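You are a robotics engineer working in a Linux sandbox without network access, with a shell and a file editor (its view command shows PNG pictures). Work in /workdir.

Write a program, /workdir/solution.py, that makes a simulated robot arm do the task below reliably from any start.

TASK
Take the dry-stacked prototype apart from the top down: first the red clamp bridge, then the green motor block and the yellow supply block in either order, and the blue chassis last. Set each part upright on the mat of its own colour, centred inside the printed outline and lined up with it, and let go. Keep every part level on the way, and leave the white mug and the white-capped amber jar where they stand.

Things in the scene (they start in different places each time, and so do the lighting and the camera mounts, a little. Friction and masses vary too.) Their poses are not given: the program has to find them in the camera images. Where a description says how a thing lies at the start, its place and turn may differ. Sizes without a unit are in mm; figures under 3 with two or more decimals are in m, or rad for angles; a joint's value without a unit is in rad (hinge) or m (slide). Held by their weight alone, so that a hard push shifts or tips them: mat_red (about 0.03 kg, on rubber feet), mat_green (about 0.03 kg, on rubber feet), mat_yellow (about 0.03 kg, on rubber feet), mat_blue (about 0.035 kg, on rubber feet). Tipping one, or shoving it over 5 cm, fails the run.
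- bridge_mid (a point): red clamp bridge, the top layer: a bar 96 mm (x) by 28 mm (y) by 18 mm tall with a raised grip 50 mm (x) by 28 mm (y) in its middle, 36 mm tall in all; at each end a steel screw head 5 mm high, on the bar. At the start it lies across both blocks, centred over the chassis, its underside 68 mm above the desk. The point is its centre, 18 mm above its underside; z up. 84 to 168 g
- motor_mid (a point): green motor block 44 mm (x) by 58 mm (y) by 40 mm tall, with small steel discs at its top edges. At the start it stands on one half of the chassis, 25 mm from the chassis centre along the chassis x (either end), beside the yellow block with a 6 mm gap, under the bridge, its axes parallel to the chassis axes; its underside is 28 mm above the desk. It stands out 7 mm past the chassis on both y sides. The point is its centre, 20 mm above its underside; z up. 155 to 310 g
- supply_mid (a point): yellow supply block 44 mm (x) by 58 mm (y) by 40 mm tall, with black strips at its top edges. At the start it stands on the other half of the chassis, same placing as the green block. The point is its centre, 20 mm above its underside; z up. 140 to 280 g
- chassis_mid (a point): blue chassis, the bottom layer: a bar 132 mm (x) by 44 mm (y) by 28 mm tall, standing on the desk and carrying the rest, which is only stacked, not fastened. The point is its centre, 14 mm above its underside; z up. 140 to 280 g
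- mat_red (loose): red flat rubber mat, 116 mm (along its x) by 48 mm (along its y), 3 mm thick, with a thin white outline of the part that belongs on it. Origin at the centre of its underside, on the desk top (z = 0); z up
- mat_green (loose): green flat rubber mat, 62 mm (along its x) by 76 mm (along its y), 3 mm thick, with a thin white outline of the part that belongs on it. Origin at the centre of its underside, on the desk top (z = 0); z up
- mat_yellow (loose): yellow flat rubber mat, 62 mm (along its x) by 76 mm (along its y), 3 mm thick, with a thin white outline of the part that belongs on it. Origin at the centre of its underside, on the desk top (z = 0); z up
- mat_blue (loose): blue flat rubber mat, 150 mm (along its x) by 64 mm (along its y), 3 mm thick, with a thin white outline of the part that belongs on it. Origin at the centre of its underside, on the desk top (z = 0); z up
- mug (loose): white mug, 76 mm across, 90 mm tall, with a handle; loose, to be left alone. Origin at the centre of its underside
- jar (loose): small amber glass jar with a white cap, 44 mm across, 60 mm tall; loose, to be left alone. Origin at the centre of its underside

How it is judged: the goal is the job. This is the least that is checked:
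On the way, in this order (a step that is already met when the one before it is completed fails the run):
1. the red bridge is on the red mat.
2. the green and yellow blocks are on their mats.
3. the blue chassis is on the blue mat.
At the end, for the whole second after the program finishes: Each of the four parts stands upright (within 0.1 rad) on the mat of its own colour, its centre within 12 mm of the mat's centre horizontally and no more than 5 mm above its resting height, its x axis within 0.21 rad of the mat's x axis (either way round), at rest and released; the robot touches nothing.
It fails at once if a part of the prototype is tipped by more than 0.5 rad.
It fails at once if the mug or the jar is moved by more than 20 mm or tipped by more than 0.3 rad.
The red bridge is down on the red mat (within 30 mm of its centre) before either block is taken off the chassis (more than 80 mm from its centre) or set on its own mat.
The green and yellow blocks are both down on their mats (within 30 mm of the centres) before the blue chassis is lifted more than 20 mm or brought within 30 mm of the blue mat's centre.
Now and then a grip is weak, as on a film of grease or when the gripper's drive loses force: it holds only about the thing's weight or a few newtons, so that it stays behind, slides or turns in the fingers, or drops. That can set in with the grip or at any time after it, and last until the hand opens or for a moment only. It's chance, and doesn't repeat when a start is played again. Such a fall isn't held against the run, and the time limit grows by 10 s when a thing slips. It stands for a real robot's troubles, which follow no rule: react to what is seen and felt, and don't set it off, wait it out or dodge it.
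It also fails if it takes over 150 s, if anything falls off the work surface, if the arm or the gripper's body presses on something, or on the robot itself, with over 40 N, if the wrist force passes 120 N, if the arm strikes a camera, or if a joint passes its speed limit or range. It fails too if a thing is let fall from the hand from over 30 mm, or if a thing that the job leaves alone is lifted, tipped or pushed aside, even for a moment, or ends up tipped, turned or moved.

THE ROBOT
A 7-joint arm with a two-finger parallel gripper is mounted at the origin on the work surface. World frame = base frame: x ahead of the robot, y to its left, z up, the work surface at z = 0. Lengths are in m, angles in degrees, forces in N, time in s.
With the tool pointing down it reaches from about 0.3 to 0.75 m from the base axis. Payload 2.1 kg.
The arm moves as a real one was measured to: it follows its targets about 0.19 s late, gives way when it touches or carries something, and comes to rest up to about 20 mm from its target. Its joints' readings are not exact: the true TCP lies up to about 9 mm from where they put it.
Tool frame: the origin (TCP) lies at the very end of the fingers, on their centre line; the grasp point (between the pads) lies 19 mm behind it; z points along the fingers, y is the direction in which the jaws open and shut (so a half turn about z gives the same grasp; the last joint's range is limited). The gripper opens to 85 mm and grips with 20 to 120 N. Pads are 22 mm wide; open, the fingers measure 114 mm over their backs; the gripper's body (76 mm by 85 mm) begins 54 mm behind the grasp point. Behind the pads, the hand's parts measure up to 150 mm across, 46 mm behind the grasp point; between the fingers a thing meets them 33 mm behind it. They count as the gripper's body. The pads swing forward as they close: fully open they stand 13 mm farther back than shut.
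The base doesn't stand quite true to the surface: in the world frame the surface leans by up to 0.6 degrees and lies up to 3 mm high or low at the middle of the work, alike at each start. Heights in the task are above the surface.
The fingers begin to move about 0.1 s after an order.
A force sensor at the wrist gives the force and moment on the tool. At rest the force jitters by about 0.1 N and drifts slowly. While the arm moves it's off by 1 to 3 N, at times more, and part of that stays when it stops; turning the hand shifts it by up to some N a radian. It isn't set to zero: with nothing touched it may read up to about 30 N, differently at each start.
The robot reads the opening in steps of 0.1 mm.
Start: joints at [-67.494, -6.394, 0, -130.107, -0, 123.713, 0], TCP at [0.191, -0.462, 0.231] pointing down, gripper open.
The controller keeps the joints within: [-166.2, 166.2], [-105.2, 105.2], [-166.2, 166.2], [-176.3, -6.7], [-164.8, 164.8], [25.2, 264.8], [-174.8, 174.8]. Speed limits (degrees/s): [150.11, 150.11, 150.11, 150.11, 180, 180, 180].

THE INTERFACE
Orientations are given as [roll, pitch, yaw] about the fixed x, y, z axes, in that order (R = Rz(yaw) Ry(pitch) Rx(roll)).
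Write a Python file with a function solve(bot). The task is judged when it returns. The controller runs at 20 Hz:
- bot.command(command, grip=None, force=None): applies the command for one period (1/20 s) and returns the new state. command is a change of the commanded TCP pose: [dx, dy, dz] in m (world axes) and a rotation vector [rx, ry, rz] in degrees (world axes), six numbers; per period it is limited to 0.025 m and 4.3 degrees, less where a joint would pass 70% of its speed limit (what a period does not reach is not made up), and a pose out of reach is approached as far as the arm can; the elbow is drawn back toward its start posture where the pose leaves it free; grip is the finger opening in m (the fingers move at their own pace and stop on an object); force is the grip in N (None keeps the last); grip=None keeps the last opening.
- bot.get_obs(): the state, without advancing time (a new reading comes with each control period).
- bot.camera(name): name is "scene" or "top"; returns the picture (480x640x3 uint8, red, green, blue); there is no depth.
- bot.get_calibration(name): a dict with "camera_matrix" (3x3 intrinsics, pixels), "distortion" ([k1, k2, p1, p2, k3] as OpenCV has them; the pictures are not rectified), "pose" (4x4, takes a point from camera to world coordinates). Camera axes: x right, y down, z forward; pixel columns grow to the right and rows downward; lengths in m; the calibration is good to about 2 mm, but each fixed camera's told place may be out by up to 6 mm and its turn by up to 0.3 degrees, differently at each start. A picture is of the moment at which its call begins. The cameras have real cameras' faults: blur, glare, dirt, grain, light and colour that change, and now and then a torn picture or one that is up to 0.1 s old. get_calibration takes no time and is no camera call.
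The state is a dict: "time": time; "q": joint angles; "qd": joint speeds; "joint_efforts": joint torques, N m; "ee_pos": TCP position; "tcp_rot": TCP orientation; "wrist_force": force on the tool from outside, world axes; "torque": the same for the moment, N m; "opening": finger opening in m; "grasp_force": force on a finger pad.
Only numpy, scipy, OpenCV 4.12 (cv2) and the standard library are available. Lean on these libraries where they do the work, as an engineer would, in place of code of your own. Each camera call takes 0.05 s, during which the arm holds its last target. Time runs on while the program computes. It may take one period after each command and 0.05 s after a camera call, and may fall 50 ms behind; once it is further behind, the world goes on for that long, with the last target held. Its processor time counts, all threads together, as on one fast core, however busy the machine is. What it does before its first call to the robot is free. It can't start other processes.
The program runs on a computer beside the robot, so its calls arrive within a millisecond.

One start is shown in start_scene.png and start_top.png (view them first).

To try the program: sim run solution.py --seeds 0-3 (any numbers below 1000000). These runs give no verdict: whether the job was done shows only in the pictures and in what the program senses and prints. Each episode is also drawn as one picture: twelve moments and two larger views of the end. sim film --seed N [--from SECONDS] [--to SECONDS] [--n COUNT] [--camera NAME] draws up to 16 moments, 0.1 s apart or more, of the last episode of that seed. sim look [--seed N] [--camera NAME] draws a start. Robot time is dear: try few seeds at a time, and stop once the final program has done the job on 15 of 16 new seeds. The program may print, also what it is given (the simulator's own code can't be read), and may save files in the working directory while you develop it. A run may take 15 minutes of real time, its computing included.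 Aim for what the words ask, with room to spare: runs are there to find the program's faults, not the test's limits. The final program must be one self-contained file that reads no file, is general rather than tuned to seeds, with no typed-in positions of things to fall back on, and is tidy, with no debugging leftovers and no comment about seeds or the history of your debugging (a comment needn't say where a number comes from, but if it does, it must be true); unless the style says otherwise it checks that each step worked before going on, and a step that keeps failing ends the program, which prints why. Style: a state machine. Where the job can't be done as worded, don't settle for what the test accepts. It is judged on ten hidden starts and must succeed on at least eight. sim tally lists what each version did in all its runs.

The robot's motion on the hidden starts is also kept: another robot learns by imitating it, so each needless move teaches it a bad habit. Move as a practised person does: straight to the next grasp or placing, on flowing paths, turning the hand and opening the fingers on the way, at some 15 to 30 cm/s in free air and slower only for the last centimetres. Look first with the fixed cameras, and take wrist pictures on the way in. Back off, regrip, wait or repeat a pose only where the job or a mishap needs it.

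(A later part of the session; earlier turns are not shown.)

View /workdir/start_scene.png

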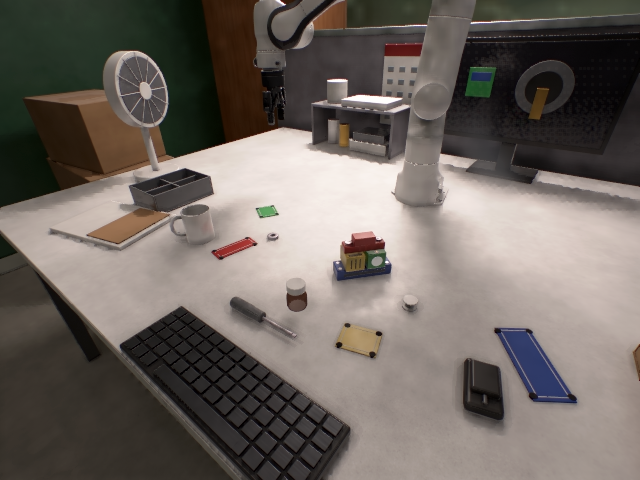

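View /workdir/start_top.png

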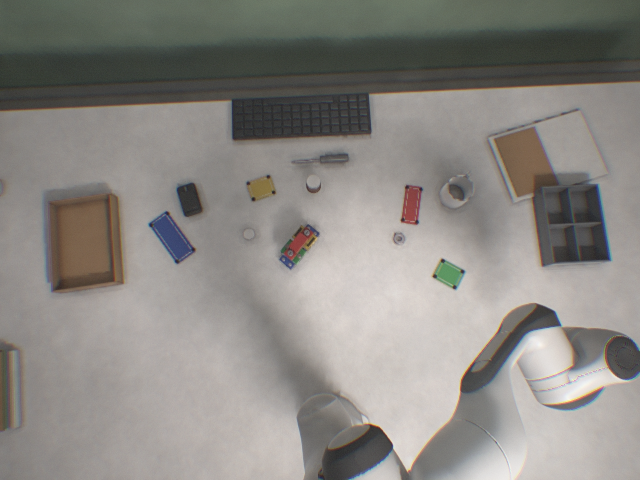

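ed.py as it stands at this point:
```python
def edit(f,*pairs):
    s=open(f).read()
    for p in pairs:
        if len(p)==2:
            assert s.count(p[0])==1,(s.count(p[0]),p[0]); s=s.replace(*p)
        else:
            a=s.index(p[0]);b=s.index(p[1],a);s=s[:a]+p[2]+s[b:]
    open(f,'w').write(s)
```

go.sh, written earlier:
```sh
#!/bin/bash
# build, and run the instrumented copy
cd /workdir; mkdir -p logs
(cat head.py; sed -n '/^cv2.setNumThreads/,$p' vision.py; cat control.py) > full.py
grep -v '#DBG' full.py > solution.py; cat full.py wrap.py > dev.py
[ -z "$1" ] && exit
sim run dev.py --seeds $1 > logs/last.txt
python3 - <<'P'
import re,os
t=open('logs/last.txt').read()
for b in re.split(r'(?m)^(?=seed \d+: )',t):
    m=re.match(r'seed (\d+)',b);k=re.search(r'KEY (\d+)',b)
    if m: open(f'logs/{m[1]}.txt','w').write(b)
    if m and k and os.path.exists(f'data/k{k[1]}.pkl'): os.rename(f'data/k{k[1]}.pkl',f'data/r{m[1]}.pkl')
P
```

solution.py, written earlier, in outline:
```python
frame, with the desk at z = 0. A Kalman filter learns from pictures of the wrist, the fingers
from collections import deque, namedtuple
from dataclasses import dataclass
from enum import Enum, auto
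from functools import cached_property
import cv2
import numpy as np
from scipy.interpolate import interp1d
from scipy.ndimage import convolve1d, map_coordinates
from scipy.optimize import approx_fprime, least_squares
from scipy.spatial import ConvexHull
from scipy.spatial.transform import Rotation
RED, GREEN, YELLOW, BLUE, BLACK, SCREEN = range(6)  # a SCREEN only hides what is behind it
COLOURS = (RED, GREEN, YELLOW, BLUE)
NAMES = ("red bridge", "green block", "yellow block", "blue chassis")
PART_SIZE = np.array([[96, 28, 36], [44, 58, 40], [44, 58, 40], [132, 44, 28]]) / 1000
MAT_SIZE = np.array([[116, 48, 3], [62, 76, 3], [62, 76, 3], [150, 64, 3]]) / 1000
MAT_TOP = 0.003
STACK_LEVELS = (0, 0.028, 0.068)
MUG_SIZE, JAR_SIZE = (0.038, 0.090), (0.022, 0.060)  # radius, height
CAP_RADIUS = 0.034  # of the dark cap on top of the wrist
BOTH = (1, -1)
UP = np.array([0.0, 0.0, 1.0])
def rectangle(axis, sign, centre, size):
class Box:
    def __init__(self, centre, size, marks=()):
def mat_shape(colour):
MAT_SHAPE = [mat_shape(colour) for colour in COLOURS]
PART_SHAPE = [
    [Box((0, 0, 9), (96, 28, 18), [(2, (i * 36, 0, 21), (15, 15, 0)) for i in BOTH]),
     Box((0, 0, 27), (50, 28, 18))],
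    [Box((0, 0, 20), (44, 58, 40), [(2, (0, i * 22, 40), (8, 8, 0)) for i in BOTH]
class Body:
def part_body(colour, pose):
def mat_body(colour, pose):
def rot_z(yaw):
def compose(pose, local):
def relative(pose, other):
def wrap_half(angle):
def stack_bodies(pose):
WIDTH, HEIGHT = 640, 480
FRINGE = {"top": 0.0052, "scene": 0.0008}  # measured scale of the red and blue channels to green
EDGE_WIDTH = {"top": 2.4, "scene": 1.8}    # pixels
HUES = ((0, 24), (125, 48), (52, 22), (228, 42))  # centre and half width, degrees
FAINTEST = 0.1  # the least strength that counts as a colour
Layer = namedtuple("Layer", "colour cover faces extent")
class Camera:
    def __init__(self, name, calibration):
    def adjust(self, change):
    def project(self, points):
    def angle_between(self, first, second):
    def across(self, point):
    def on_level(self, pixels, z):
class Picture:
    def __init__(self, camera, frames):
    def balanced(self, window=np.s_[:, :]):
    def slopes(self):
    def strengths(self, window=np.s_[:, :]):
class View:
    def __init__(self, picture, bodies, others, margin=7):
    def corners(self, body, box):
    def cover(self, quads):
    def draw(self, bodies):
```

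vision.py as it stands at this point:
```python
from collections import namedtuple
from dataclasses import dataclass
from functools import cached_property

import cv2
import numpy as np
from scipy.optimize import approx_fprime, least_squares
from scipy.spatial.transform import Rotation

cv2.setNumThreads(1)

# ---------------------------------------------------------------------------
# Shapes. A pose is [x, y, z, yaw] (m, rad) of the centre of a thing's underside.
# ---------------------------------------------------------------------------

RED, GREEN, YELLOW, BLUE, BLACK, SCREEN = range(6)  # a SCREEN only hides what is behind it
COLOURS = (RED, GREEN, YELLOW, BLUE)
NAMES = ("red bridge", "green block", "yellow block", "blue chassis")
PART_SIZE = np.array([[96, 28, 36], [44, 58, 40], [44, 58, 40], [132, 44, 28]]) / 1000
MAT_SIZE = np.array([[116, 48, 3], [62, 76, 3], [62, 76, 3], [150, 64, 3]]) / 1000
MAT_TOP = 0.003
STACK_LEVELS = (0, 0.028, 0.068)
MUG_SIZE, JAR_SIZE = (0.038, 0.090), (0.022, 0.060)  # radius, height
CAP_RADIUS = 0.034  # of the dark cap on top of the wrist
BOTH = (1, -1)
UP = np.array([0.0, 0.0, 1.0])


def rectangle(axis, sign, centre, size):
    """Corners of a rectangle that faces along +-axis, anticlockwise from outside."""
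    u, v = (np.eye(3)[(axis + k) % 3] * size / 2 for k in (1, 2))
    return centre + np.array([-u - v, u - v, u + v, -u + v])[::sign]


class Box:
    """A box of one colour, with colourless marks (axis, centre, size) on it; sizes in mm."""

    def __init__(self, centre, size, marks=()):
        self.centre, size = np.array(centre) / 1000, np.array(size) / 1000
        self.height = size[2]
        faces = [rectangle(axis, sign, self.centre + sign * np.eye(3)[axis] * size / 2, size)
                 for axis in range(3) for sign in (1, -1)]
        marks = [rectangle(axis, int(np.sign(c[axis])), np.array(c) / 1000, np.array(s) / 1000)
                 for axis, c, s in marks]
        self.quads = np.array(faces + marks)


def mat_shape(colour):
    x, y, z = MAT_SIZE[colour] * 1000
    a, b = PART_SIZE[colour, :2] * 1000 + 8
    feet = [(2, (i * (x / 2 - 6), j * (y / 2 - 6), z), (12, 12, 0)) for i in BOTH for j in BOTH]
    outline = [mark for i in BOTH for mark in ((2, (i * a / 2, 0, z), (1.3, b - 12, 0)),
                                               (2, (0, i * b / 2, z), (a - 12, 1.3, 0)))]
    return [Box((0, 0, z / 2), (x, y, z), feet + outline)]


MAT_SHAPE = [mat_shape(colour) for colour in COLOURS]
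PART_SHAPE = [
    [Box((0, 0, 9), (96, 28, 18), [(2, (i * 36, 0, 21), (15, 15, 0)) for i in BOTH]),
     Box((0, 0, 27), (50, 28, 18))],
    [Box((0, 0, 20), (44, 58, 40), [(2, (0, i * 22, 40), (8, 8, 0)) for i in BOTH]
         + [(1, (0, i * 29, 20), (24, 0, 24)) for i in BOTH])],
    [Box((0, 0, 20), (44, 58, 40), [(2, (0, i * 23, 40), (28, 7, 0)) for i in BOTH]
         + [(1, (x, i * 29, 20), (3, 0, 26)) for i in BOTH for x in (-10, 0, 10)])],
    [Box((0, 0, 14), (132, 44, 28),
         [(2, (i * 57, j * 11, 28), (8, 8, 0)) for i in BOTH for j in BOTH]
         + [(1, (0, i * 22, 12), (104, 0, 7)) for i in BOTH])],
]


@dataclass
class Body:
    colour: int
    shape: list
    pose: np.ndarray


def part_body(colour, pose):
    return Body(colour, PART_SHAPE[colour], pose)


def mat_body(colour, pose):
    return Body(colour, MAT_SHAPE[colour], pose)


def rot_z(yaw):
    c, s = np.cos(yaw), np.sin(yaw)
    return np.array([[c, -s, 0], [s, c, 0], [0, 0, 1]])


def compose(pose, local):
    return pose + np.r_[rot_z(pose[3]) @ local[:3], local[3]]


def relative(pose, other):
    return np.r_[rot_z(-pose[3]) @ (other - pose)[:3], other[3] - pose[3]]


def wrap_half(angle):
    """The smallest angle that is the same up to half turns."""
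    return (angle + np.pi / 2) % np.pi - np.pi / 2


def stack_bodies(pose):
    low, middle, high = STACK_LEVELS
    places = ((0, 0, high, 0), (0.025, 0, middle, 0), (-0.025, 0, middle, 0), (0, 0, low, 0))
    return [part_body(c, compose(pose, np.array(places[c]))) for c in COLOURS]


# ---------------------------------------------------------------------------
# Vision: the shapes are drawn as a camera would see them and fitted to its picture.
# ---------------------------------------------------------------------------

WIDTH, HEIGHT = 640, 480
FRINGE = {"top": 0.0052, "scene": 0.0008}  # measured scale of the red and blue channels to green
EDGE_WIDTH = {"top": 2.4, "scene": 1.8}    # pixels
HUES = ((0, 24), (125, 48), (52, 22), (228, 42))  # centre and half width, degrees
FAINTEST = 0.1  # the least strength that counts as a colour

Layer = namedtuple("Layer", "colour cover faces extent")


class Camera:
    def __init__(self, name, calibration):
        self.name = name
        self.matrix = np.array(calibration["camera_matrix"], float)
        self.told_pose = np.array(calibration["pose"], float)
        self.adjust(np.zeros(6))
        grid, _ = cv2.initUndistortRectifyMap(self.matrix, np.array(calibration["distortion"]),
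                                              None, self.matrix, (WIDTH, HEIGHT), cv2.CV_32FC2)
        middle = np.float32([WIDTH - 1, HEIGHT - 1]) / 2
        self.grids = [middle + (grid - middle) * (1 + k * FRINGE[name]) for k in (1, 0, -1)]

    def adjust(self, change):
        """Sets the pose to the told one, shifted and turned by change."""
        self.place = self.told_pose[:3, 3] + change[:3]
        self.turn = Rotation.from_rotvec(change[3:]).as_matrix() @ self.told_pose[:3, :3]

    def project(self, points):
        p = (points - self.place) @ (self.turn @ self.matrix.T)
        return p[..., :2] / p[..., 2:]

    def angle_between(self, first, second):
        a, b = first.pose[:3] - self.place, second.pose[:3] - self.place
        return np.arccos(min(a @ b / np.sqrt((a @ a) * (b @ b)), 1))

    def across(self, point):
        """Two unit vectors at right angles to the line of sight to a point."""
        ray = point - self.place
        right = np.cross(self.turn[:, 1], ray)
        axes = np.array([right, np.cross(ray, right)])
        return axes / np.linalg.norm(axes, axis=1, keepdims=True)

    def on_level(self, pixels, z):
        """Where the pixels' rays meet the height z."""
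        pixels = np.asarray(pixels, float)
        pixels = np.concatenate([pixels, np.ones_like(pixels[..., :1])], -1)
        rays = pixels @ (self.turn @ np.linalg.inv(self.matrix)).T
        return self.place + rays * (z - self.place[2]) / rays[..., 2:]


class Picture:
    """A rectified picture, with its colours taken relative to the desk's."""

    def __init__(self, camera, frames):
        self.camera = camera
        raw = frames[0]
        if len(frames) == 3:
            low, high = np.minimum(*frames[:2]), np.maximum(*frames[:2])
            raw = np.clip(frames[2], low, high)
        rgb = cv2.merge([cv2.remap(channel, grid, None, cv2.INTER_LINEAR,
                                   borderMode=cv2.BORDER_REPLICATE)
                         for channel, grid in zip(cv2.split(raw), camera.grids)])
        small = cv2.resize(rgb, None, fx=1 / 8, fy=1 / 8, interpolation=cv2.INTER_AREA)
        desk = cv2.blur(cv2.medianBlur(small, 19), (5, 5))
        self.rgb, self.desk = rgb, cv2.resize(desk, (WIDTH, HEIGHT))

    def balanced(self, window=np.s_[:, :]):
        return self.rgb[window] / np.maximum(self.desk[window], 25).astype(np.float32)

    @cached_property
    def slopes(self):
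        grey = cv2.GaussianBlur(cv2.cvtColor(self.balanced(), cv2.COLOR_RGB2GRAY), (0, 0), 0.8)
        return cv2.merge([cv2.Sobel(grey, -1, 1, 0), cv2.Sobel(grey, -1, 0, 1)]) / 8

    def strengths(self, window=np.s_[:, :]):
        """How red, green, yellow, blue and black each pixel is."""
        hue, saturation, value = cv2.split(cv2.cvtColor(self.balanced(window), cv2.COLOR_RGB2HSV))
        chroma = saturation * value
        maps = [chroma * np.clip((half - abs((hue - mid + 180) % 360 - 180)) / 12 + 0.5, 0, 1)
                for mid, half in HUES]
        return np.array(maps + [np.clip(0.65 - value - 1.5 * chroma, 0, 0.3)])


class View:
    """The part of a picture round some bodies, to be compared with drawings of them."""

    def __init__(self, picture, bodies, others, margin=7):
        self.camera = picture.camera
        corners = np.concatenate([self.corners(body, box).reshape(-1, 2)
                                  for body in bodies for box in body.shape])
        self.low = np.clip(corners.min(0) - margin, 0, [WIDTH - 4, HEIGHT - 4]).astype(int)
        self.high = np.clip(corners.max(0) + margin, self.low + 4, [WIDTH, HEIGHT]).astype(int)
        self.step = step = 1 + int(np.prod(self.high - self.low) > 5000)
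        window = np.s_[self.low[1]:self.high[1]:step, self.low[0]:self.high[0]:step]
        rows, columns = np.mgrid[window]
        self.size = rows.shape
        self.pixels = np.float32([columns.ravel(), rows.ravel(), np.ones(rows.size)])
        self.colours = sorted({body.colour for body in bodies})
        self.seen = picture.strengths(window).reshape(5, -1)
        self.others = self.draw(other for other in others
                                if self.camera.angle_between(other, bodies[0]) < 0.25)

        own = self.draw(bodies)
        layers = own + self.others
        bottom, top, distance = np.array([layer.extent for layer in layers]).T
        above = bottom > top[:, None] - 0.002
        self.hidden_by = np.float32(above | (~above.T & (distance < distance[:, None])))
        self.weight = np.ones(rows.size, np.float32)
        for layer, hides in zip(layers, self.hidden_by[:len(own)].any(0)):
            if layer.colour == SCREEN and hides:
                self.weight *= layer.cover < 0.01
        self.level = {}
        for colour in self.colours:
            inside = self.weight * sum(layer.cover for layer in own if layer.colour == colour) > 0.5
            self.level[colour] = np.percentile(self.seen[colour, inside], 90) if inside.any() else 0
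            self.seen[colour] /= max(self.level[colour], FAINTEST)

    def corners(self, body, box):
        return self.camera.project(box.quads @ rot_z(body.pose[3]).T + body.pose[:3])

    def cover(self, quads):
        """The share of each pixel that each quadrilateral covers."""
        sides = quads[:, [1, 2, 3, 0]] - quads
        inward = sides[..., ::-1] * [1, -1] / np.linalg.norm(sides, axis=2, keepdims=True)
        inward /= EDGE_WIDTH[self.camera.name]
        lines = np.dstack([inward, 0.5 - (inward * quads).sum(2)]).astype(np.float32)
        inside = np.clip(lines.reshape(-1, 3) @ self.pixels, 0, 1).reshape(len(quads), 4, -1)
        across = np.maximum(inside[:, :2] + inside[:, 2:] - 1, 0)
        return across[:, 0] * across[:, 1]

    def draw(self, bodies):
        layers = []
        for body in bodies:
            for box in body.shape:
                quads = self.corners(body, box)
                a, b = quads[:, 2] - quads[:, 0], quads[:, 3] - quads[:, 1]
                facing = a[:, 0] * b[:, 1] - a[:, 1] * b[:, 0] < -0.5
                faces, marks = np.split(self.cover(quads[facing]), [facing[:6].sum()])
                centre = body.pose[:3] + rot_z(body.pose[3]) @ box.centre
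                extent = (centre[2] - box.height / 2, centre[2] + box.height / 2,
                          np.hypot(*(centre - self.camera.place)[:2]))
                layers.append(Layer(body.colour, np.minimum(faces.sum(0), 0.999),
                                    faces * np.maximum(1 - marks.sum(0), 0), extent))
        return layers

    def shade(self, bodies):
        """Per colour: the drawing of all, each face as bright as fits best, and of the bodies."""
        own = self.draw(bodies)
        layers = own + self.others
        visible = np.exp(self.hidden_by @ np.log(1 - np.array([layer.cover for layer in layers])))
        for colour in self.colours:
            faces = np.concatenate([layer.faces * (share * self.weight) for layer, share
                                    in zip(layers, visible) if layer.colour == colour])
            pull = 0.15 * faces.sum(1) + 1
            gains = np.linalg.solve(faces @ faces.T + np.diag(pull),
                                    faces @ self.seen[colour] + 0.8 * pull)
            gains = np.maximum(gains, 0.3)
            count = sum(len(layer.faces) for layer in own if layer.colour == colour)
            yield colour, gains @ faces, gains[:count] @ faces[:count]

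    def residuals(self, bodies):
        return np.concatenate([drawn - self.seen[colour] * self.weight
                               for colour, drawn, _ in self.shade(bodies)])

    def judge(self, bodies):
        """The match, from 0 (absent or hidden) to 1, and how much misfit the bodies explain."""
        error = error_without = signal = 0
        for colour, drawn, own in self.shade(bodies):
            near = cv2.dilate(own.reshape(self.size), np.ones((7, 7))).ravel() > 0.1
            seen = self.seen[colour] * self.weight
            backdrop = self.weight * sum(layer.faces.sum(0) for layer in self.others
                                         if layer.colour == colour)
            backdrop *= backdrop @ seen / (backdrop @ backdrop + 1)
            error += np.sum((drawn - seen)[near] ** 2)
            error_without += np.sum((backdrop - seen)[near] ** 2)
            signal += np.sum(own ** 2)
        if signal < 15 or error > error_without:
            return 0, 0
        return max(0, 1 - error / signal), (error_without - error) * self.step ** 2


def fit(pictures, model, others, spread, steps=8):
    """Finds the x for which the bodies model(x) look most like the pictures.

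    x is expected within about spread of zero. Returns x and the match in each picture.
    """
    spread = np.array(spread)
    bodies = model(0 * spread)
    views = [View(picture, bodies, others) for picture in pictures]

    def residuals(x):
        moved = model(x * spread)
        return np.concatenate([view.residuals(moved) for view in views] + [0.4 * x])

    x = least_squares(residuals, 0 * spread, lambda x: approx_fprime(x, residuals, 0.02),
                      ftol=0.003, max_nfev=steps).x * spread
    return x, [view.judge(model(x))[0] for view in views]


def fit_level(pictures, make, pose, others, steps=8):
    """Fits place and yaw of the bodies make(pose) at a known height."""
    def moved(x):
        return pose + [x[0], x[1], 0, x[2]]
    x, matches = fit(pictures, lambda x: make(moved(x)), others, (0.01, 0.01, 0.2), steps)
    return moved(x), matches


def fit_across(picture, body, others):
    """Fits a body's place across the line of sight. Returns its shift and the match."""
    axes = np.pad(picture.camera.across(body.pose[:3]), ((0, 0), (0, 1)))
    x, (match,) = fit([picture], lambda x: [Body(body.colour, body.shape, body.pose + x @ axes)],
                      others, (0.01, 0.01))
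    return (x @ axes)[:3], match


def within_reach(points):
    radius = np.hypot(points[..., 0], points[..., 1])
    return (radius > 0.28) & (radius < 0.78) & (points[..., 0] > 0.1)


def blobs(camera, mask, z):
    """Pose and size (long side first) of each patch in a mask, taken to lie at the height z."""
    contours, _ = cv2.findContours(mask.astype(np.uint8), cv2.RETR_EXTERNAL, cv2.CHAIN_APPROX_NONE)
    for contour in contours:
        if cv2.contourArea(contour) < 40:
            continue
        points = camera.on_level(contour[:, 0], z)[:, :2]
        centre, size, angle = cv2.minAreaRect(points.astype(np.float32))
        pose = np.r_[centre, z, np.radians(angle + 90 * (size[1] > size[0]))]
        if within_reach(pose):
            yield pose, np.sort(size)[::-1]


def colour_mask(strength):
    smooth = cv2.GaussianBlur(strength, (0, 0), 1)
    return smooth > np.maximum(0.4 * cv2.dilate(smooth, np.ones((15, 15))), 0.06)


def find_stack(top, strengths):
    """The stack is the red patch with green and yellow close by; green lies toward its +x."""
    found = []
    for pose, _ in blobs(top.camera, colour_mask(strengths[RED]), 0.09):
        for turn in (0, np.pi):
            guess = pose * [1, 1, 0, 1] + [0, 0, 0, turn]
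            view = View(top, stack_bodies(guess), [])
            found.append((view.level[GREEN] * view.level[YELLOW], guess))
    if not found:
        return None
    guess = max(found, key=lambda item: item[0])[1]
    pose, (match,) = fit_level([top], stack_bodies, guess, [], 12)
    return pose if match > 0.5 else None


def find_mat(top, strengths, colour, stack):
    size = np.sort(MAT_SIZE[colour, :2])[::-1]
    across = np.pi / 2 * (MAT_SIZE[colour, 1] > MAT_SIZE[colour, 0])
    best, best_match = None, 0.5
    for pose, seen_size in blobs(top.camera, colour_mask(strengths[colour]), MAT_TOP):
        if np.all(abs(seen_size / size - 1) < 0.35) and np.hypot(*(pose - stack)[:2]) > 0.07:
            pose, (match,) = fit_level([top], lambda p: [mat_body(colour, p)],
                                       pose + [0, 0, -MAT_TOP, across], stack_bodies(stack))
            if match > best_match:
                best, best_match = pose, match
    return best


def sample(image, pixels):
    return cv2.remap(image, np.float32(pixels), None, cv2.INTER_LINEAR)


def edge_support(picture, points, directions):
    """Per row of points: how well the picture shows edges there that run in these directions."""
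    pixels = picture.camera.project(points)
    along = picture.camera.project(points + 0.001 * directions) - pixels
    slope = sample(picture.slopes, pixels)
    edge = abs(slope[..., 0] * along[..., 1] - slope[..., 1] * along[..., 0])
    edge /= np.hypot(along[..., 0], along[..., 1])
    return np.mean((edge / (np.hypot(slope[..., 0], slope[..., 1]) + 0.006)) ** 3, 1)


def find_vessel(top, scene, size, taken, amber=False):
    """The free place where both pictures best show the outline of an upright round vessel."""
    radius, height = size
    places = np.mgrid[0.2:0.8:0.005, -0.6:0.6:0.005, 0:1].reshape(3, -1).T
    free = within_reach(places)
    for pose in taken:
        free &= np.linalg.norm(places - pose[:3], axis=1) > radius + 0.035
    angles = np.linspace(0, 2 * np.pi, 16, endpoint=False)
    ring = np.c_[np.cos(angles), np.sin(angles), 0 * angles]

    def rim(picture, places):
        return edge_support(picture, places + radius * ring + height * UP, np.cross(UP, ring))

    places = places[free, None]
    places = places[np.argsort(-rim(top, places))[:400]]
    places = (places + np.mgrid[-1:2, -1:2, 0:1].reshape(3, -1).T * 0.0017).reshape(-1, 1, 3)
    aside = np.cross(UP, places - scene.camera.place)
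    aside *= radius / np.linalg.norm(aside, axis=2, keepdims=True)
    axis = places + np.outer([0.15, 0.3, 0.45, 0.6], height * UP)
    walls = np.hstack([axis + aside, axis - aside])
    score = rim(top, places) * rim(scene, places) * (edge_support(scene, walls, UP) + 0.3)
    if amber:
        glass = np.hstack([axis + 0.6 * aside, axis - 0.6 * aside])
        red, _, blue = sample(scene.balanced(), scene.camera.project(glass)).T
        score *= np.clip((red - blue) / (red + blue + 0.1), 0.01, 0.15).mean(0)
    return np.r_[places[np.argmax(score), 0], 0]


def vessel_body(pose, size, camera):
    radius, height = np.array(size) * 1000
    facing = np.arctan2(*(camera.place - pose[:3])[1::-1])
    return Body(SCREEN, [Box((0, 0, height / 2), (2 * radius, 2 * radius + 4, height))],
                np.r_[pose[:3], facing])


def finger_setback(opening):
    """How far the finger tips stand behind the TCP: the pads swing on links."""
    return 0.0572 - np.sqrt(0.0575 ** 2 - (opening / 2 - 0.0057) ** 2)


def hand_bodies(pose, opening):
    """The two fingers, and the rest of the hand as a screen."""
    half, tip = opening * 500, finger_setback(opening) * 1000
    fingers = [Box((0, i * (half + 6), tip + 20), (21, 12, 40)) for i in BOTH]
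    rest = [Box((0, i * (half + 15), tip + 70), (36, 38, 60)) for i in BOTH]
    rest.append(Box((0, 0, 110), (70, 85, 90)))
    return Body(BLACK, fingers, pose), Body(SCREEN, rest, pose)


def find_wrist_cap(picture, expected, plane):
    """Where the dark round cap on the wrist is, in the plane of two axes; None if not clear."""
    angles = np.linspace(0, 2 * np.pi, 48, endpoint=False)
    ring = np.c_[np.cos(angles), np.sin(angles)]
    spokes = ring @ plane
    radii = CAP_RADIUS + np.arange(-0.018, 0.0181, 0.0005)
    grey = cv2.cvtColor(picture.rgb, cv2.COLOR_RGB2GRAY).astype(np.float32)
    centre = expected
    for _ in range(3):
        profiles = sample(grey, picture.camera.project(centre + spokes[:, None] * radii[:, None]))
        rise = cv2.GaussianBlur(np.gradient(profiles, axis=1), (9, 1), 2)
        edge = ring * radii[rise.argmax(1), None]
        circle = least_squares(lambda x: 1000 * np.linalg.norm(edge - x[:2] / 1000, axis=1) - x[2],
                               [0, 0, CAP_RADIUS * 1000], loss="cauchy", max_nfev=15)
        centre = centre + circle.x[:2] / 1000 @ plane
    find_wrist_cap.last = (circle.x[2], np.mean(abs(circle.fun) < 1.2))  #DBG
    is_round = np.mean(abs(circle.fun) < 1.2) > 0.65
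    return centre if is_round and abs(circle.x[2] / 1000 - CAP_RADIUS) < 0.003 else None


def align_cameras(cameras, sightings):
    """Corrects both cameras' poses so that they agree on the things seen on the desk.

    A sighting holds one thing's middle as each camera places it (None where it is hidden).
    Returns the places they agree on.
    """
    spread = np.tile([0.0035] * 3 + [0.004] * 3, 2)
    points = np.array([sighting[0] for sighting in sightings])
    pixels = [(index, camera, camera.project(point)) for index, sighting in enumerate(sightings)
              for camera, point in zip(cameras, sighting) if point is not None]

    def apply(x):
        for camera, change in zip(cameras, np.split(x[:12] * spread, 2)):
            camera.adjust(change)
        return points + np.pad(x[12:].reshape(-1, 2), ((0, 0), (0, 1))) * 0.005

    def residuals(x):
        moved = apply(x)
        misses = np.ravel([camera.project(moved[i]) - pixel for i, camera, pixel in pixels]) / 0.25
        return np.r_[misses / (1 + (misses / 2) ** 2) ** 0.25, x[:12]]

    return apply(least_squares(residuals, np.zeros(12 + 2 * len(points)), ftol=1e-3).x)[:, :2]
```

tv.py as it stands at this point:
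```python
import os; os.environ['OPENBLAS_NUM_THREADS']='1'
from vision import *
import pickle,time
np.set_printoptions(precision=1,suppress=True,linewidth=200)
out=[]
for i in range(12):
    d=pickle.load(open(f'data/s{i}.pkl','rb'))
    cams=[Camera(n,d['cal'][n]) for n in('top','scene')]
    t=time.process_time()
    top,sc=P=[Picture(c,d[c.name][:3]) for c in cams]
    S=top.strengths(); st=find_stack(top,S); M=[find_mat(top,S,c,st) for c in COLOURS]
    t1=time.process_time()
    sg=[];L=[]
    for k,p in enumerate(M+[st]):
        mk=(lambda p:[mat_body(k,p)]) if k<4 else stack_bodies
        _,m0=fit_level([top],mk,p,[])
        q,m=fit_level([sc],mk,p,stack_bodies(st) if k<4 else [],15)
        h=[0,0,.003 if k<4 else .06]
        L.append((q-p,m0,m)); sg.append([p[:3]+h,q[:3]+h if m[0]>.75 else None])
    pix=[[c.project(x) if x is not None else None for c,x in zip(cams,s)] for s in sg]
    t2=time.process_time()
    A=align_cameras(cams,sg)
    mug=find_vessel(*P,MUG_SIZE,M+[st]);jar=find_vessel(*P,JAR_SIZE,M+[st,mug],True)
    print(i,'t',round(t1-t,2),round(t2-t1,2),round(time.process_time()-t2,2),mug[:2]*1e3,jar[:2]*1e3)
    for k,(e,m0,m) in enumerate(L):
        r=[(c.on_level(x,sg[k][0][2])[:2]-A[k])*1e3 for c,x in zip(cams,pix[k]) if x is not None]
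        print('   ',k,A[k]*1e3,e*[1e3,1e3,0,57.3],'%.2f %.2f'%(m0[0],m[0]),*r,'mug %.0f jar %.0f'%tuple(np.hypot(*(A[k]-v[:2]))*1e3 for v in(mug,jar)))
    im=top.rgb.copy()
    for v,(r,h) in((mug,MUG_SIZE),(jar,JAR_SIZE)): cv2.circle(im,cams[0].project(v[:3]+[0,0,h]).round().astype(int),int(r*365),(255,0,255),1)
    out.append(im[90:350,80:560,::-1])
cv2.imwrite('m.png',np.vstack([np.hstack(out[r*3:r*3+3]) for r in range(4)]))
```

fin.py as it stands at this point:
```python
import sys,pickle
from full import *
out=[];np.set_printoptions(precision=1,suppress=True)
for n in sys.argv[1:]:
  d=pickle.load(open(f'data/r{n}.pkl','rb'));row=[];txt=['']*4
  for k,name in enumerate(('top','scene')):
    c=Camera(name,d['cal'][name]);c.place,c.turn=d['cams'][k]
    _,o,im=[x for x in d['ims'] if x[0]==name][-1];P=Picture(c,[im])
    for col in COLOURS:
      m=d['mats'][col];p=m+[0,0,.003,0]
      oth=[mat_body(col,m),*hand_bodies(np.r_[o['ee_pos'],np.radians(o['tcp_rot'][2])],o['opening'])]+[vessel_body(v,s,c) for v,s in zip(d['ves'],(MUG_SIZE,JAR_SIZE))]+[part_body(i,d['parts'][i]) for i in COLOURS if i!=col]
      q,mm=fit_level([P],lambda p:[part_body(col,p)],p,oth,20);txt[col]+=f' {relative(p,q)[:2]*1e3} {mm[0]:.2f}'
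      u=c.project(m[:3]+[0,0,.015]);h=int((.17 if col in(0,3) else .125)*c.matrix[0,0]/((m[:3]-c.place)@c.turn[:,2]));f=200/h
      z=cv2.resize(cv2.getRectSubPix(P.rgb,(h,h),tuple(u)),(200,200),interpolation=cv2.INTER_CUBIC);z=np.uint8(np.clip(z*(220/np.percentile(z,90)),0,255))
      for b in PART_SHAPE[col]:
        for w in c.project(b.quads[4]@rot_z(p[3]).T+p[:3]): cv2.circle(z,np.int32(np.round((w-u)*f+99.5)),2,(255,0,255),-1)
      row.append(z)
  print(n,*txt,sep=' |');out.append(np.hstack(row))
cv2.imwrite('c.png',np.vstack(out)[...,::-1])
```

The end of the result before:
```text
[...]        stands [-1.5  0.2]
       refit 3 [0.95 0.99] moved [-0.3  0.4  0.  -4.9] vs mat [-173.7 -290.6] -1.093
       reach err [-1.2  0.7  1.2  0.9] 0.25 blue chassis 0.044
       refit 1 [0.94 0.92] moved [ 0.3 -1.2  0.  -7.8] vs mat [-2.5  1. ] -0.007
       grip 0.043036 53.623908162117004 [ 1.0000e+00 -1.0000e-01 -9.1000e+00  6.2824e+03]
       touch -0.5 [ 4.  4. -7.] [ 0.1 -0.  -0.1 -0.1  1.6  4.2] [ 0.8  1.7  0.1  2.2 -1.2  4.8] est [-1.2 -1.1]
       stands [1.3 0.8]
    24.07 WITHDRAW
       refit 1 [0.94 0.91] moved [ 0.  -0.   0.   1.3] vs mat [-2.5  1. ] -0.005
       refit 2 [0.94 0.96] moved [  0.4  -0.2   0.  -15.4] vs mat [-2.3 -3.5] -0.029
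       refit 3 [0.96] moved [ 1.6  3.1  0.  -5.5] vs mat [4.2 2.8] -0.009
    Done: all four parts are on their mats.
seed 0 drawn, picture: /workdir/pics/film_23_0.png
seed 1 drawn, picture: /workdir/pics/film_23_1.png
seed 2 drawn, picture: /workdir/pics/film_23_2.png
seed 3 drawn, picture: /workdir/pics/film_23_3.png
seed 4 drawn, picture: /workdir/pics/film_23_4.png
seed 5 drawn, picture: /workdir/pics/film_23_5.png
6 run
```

```bash
cd /workdir; python3 - <<'E'
from ed import edit
edit('vision.py',("                centre = body.pose[:3] + rot_z(body.pose[3]) @ box.centre\n","                faces *= faces.sum(0) ** EDGE_FADE\n                centre = body.pose[:3] + rot_z(body.pose[3]) @ box.centre\n"),("HUES = ","EDGE_FADE = 0\nHUES = "))
E
./go.sh; cat > sh.py <<'E'
import os; os.environ['OPENBLAS_NUM_THREADS']='1'
import pickle,full,multiprocessing as mp,itertools
from full import *
np.set_printoptions(precision=3,suppress=True,linewidth=200)
D=[pickle.load(open(f'data/r{n}.pkl','rb')) for n in range(6)]
def f(a):
  k,w,g=a;name=('top','scene')[k];full.EDGE_WIDTH[name]=w;full.EDGE_FADE=g;M=[];E=[];M2=[];S=[]
  for d in D:
    c=Camera(name,d['cal'][name]);c.place,c.turn=d['cams'][k];I=[x for x in d['ims'] if x[0]==name]
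    P0=Picture(c,[x[2] for x in I[:3]]);P=Picture(c,[I[-1][2]])
    for col in range(3):
      m,(a0,)=fit_level([P0],lambda p:[mat_body(col,p)],d['mats'][col],[],15)
      q,(a1,)=fit_level([P],lambda p:[part_body(col,p)],m+[0,0,.003,0],[mat_body(col,m)],20)
      if min(a0,a1)>.83: M.append(a0);M2.append(a1);E.append((q-m)[:2]*1e3);S.append((m-d['mats'][col])[:2]*1e3)
  return a,len(M),np.array([np.median(M),np.median(M2)]),np.mean(E,0),np.std(E,0),np.mean(S,0)
for r in mp.Pool(4).map(f,list(itertools.product((0,1),(1.8,2.4,3),(0,.5,1,2))) ): print(*r)
E
python3 sh.py; python3 fin.py 0 1 2 3 4 5
```

View /workdir/c.png

```text
(0, 1.8, 0) 18 [0.96  0.945] [1.115 2.037] [2.239 2.432] [ 0.101 -0.054]
(0, 1.8, 0.5) 18 [0.964 0.95 ] [1.323 1.969] [2.229 2.397] [ 0.137 -0.04 ]
(0, 1.8, 1) 18 [0.965 0.951] [1.492 1.931] [2.24  2.323] [ 0.149 -0.029]
(0, 1.8, 2) 18 [0.963 0.947] [1.669 1.894] [2.238 2.201] [ 0.173 -0.021]
(0, 2.4, 0) 18 [0.965 0.949] [1.045 2.008] [2.227 2.464] [ 0.045 -0.004]
(0, 2.4, 0.5) 18 [0.971 0.954] [1.396 1.935] [2.251 2.408] [0.089 0.025]
(0, 2.4, 1) 18 [0.971 0.955] [1.649 1.862] [2.252 2.325] [0.096 0.053]
(0, 2.4, 2) 18 [0.96  0.947] [1.997 1.74 ] [2.263 2.131] [0.086 0.107]
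(0, 3, 0) 18 [0.968 0.945] [0.939 1.918] [2.206 2.515] [0.045 0.06 ]
(0, 3, 0.5) 18 [0.974 0.952] [1.412 1.844] [2.229 2.412] [0.07  0.084]
(0, 3, 1) 18 [0.969 0.949] [1.8   1.758] [2.245 2.272] [0.068 0.114]
(0, 3, 2) 17 [0.956 0.937] [2.393 1.65 ] [2.343 2.024] [0.027 0.161]
(1, 1.8, 0) 16 [0.969 0.955] [2.677 2.541] [2.062 2.862] [0.059 0.133]
(1, 1.8, 0.5) 16 [0.974 0.958] [2.487 2.443] [2.107 2.727] [-0.15  -0.055]
(1, 1.8, 1) 16 [0.975 0.958] [2.323 2.333] [2.084 2.63 ] [-0.2   -0.122]
(1, 1.8, 2) 16 [0.97  0.954] [1.993 2.071] [1.964 2.461] [-0.173 -0.093]
(1, 2.4, 0) 16 [0.973 0.959] [2.757 2.578] [2.083 2.845] [0.058 0.146]
(1, 2.4, 0.5) 16 [0.979 0.965] [2.52 2.5 ] [2.125 2.762] [-0.274 -0.163]
(1, 2.4, 1) 16 [0.98  0.967] [2.232 2.305] [2.08  2.617] [-0.351 -0.215]
(1, 2.4, 2) 16 [0.973 0.961] [1.806 1.969] [2.082 2.42 ] [-0.3   -0.143]
(1, 3, 0) 16 [0.973 0.959] [2.785 2.624] [2.187 2.859] [0.124 0.241]
(1, 3, 0.5) 16 [0.98  0.966] [2.454 2.482] [2.14  2.664] [-0.257 -0.131]
(1, 3, 1) 16 [0.98  0.968] [2.044 2.184] [2.074 2.44 ] [-0.316 -0.183]
(1, 3, 2) 16 [0.966 0.96 ] [1.375 1.686] [2.056 2.185] [-0.196 -0.087]
0 | [2.8 2. ] 0.91 [1.8 1.3] 0.93 | [ 0.6 -2.4] 0.96 [-2.1 -3.8] 0.94 | [-0.6 -5.6] 0.97 [-0.4 -8. ] 0.96 | [ 6.2 -5.5] 0.05 [1.6 2.6] 0.88
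1 | [6.1 1.5] 0.93 [8.1 1.4] 0.96 | [-0.8 -3.5] 0.95 [-3.  -5.9] 0.95 | [ 0.2 -0.8] 0.97 [-1.5 -0.7] 0.96 | [10.5 -0.9] 0.00 [-2.   0.8] 0.96
2 | [-0.8 -0.6] 0.87 [-3.8 -0.1] 0.96 | [ 2.1 -0.2] 0.92 [ 0.4 -1.6] 0.88 | [-0.  -5.3] 0.96 [-1.  -8.3] 0.95 | [-2.3  1.4] 0.00 [2.4 2.2] 0.95
3 | [1.5 5.6] 0.94 [3.  7.2] 0.97 | [-3.4 -5.2] 0.96 [-4.  -3.9] 0.96 | [-2.5 -1.8] 0.96 [-4.4 -2.7] 0.90 | [0.7 0.8] 0.00 [-0.5  1.5] 0.96
4 | [-0.7  1.2] 0.92 [-2.2  0. ] 0.95 | [1.  1.8] 0.94 [-1.1 -1.2] 0.94 | [-1. -4.] 0.96 [-3.2 -5.3] 0.96 | [ 0.2 -1.5] 0.00 [-2.8 -4.1] 0.95
5 | [-1.8 -2.9] 0.93 [-1.9 -3.3] 0.96 | [-1.4  1.9] 0.92 [-2.9  0.5] 0.94 | [-1.6 -3.6] 0.96 [-2.9 -3.6] 0.95 | [-2.9 -9.2] 0.00 [4.2 2.8] 0.96
```

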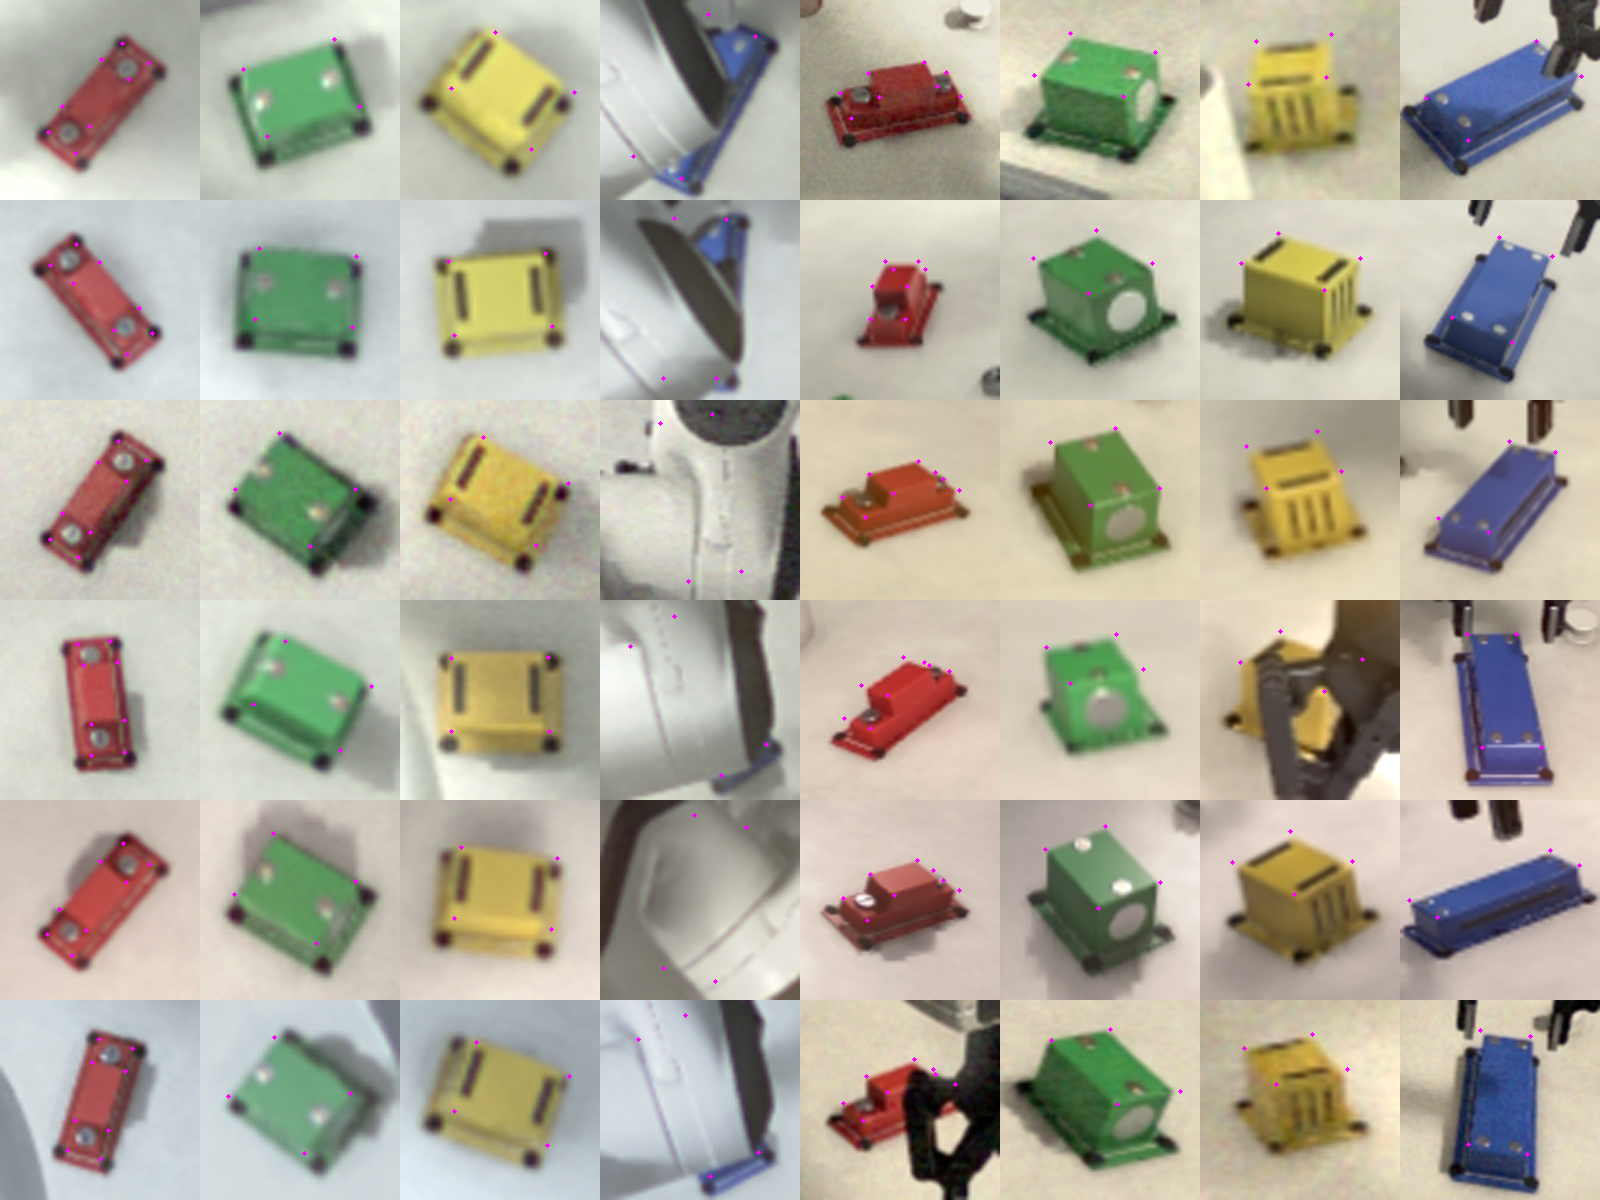

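```bash
cd /workdir; python3 - <<'E'
from ed import edit
edit('vision.py',("                faces *= faces.sum(0) ** EDGE_FADE\n","                faces *= faces.sum(0)  # the bright desk eats into a blurred outline\n"),("EDGE_FADE = 0\n",""),
('{"top": 2.4, "scene": 1.8}    # pixels','2.4  # pixels'),("EDGE_WIDTH[self.camera.name]","EDGE_WIDTH"))
E
./go.sh; cat > cal.py <<'E'
import os; os.environ['OPENBLAS_NUM_THREADS']='1'
import pickle,sys
from solution import *
np.set_printoptions(precision=2,suppress=True,linewidth=200)
class B:
    def __init__(s,d): s.d=d;s.i=0;s.o=d['ims'][0][1]
    def get_obs(s): return s.o
    def get_calibration(s,n): return s.d['cal'][n]
    def camera(s,n): s.i+=1;return s.d['ims'][s.i-1][2]
if __name__=='__main__':
 ALL=[]
 for n in sys.argv[1:]:
  d=pickle.load(open(f'data/r{n}.pkl','rb'));j=Job(B(d));j.survey();R=[];O=[l[0] for l in d['log']];T=np.array([o['time'] for o in O])
  vel=lambda o:(jacobians(o['q'])[2]@np.radians(o['qd']))[:3]
  def add(kind,o,p,seen,axes,G,lat=None):
    for a in axes: R.append((kind,a@(seen-p),a@HandEye.jacobian(o,p)[:,:13],a@G,a,p,lat))
  for nm,o,im in d['ims'][6:]:
    G=np.zeros((3,6))
    if nm=='top':
      p,pl=wrist_cap(o['q']);s=find_wrist_cap(Picture(j.top,[im]),p,pl)
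      G[:,0]=UP;G[:,1]=pl[0]*[1,1,0];G[:,2]=pl[1];G[:,4]=-vel(o)
      if s is not None: add(0,o,p,s,j.top.across(s),G)
    elif o['grasp_force']<1 and vel(o)[2]<-.03:
      f,r=hand_bodies(np.r_[o['ee_pos']+HandEye.jacobian(o,o['ee_pos'])@d['kf'],np.radians(o['tcp_rot'][2])],o['opening'])
      sh,m=fit_across(Picture(j.scene,[im]),f,[r]+j.screens);G[:,3]=UP;G[:,5]=-vel(o)
      if m>.65: add(1,o,o['ee_pos'],f.pose[:3]+sh,j.scene.across(f.pose[:3]),G)
  g=np.array([o['grasp_force']>20 for o in O]);on=np.where(g[1:]&~g[:-1])[0]+1;off=np.where(~g[1:]&g[:-1])[0]
  P=[Picture(c,[[x for x in d['ims'] if x[0]==c.name][-1][2]]) for c in(j.top,j.scene)];j.arm.obs=d['ims'][-1][1]
  st=[p.pose for p in j.parts]
  for p,q in zip(j.parts,d['parts']): p.pose=q
  if len(on)==4:
   for a,b in zip(on,off):
    oa,ob=O[a+1],O[b];c=int(np.argmin([np.hypot(*(ob['ee_pos']-m.pose[:3])[:2]) for m in j.mats]));G=np.zeros((3,6))
    Ra,Rb=[rot_z(np.radians(o['tcp_rot'][2])).T for o in(oa,ob)]
    add(3,oa,oa['ee_pos'],st[c][:3],Ra[2:],G,c+4);add(3,ob,ob['ee_pos'],j.parts[c].pose[:3],Rb[2:],G,c+4)
    if j.refit(j.parts[c],P):
      add(2,oa,oa['ee_pos'],st[c][:3],Ra[:1],G,c);add(2,ob,ob['ee_pos'],j.parts[c].pose[:3],Rb[:1],G,c);add(2,ob,ob['ee_pos'],j.parts[c].pose[:3],Rb[1:2],G)
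  ALL.append(R)
 pickle.dump(ALL,open('data/cal.pkl','wb'))
E
cat > cal2.py <<'E'
import os; os.environ['OPENBLAS_NUM_THREADS']='1'
import pickle,numpy as np
from scipy.optimize import minimize
np.set_printoptions(precision=2,suppress=True,linewidth=200)
S=[]
for R in pickle.load(open('data/cal.pkl','rb')):
    k,y,H,G,A,P=[np.array([r[i] for r in R]) for i in range(6)];L=np.array([[r[6]==i for i in range(8)] for r in R])*1.
    S.append((k,y*1e3,H,np.c_[G,H[:,2:5]],A,P,L))
def cov(s,h):
    k,y,H,G,A,P,L=s;sd=np.r_[[h[0]]*2,h[1],[h[2]]*2,h[3],[h[4]]*7];C=A*(k==0)[:,None]
    loc=np.exp(-((P[:,None,:2]-P[:,:2])**2).sum(2)/2/.15**2)
    return (H*sd**2)@H.T+900*L@L.T+h[5]**2*C@C.T+h[6]**2*loc*(C@C.T)+h[7]**2*loc*(A@A.T)+np.diag(h[8:][k]**2)
def solve(h):
    I=[np.linalg.inv(cov(s,h)) for s in S];N=sum(s[3].T@i@s[3] for s,i in zip(S,I));g=np.linalg.solve(N,sum(s[3].T@i@s[1] for s,i in zip(S,I)))
    return sum((s[1]-s[3]@g)@i@(s[1]-s[3]@g)-np.linalg.slogdet(i)[1] for s,i in zip(S,I)),g,np.diag(np.linalg.inv(N))**.5
h0=np.log([4,3,3,3,3,1,1,1,1,1,1,.5]);h=np.exp(minimize(lambda x:solve(np.exp(x))[0]+((x-h0)**2).sum(),h0).x)
print('xy z tilt yaw joint capconst caploc loc | cap fing part z',h);print('up out side fingz lat_top lat_scene | z rx ry',*solve(h)[1:],sep='\n')
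E
python3 cal.py 0 1 2 3 4 5; python3 cal2.py
```

```text
xy z tilt yaw joint capconst caploc loc | cap fing part z [2.14 1.39 0.88 1.62 4.96 0.69 0.15 0.14 0.39 0.9  1.28 0.65]
up out side fingz lat_top lat_scene | z rx ry
[ 7.36  0.39  2.55 11.51 15.33  6.82 -5.73 -0.14 -4.13]
[6.18 0.5  0.42 6.15 2.42 4.11 6.18 0.61 1.29]
```

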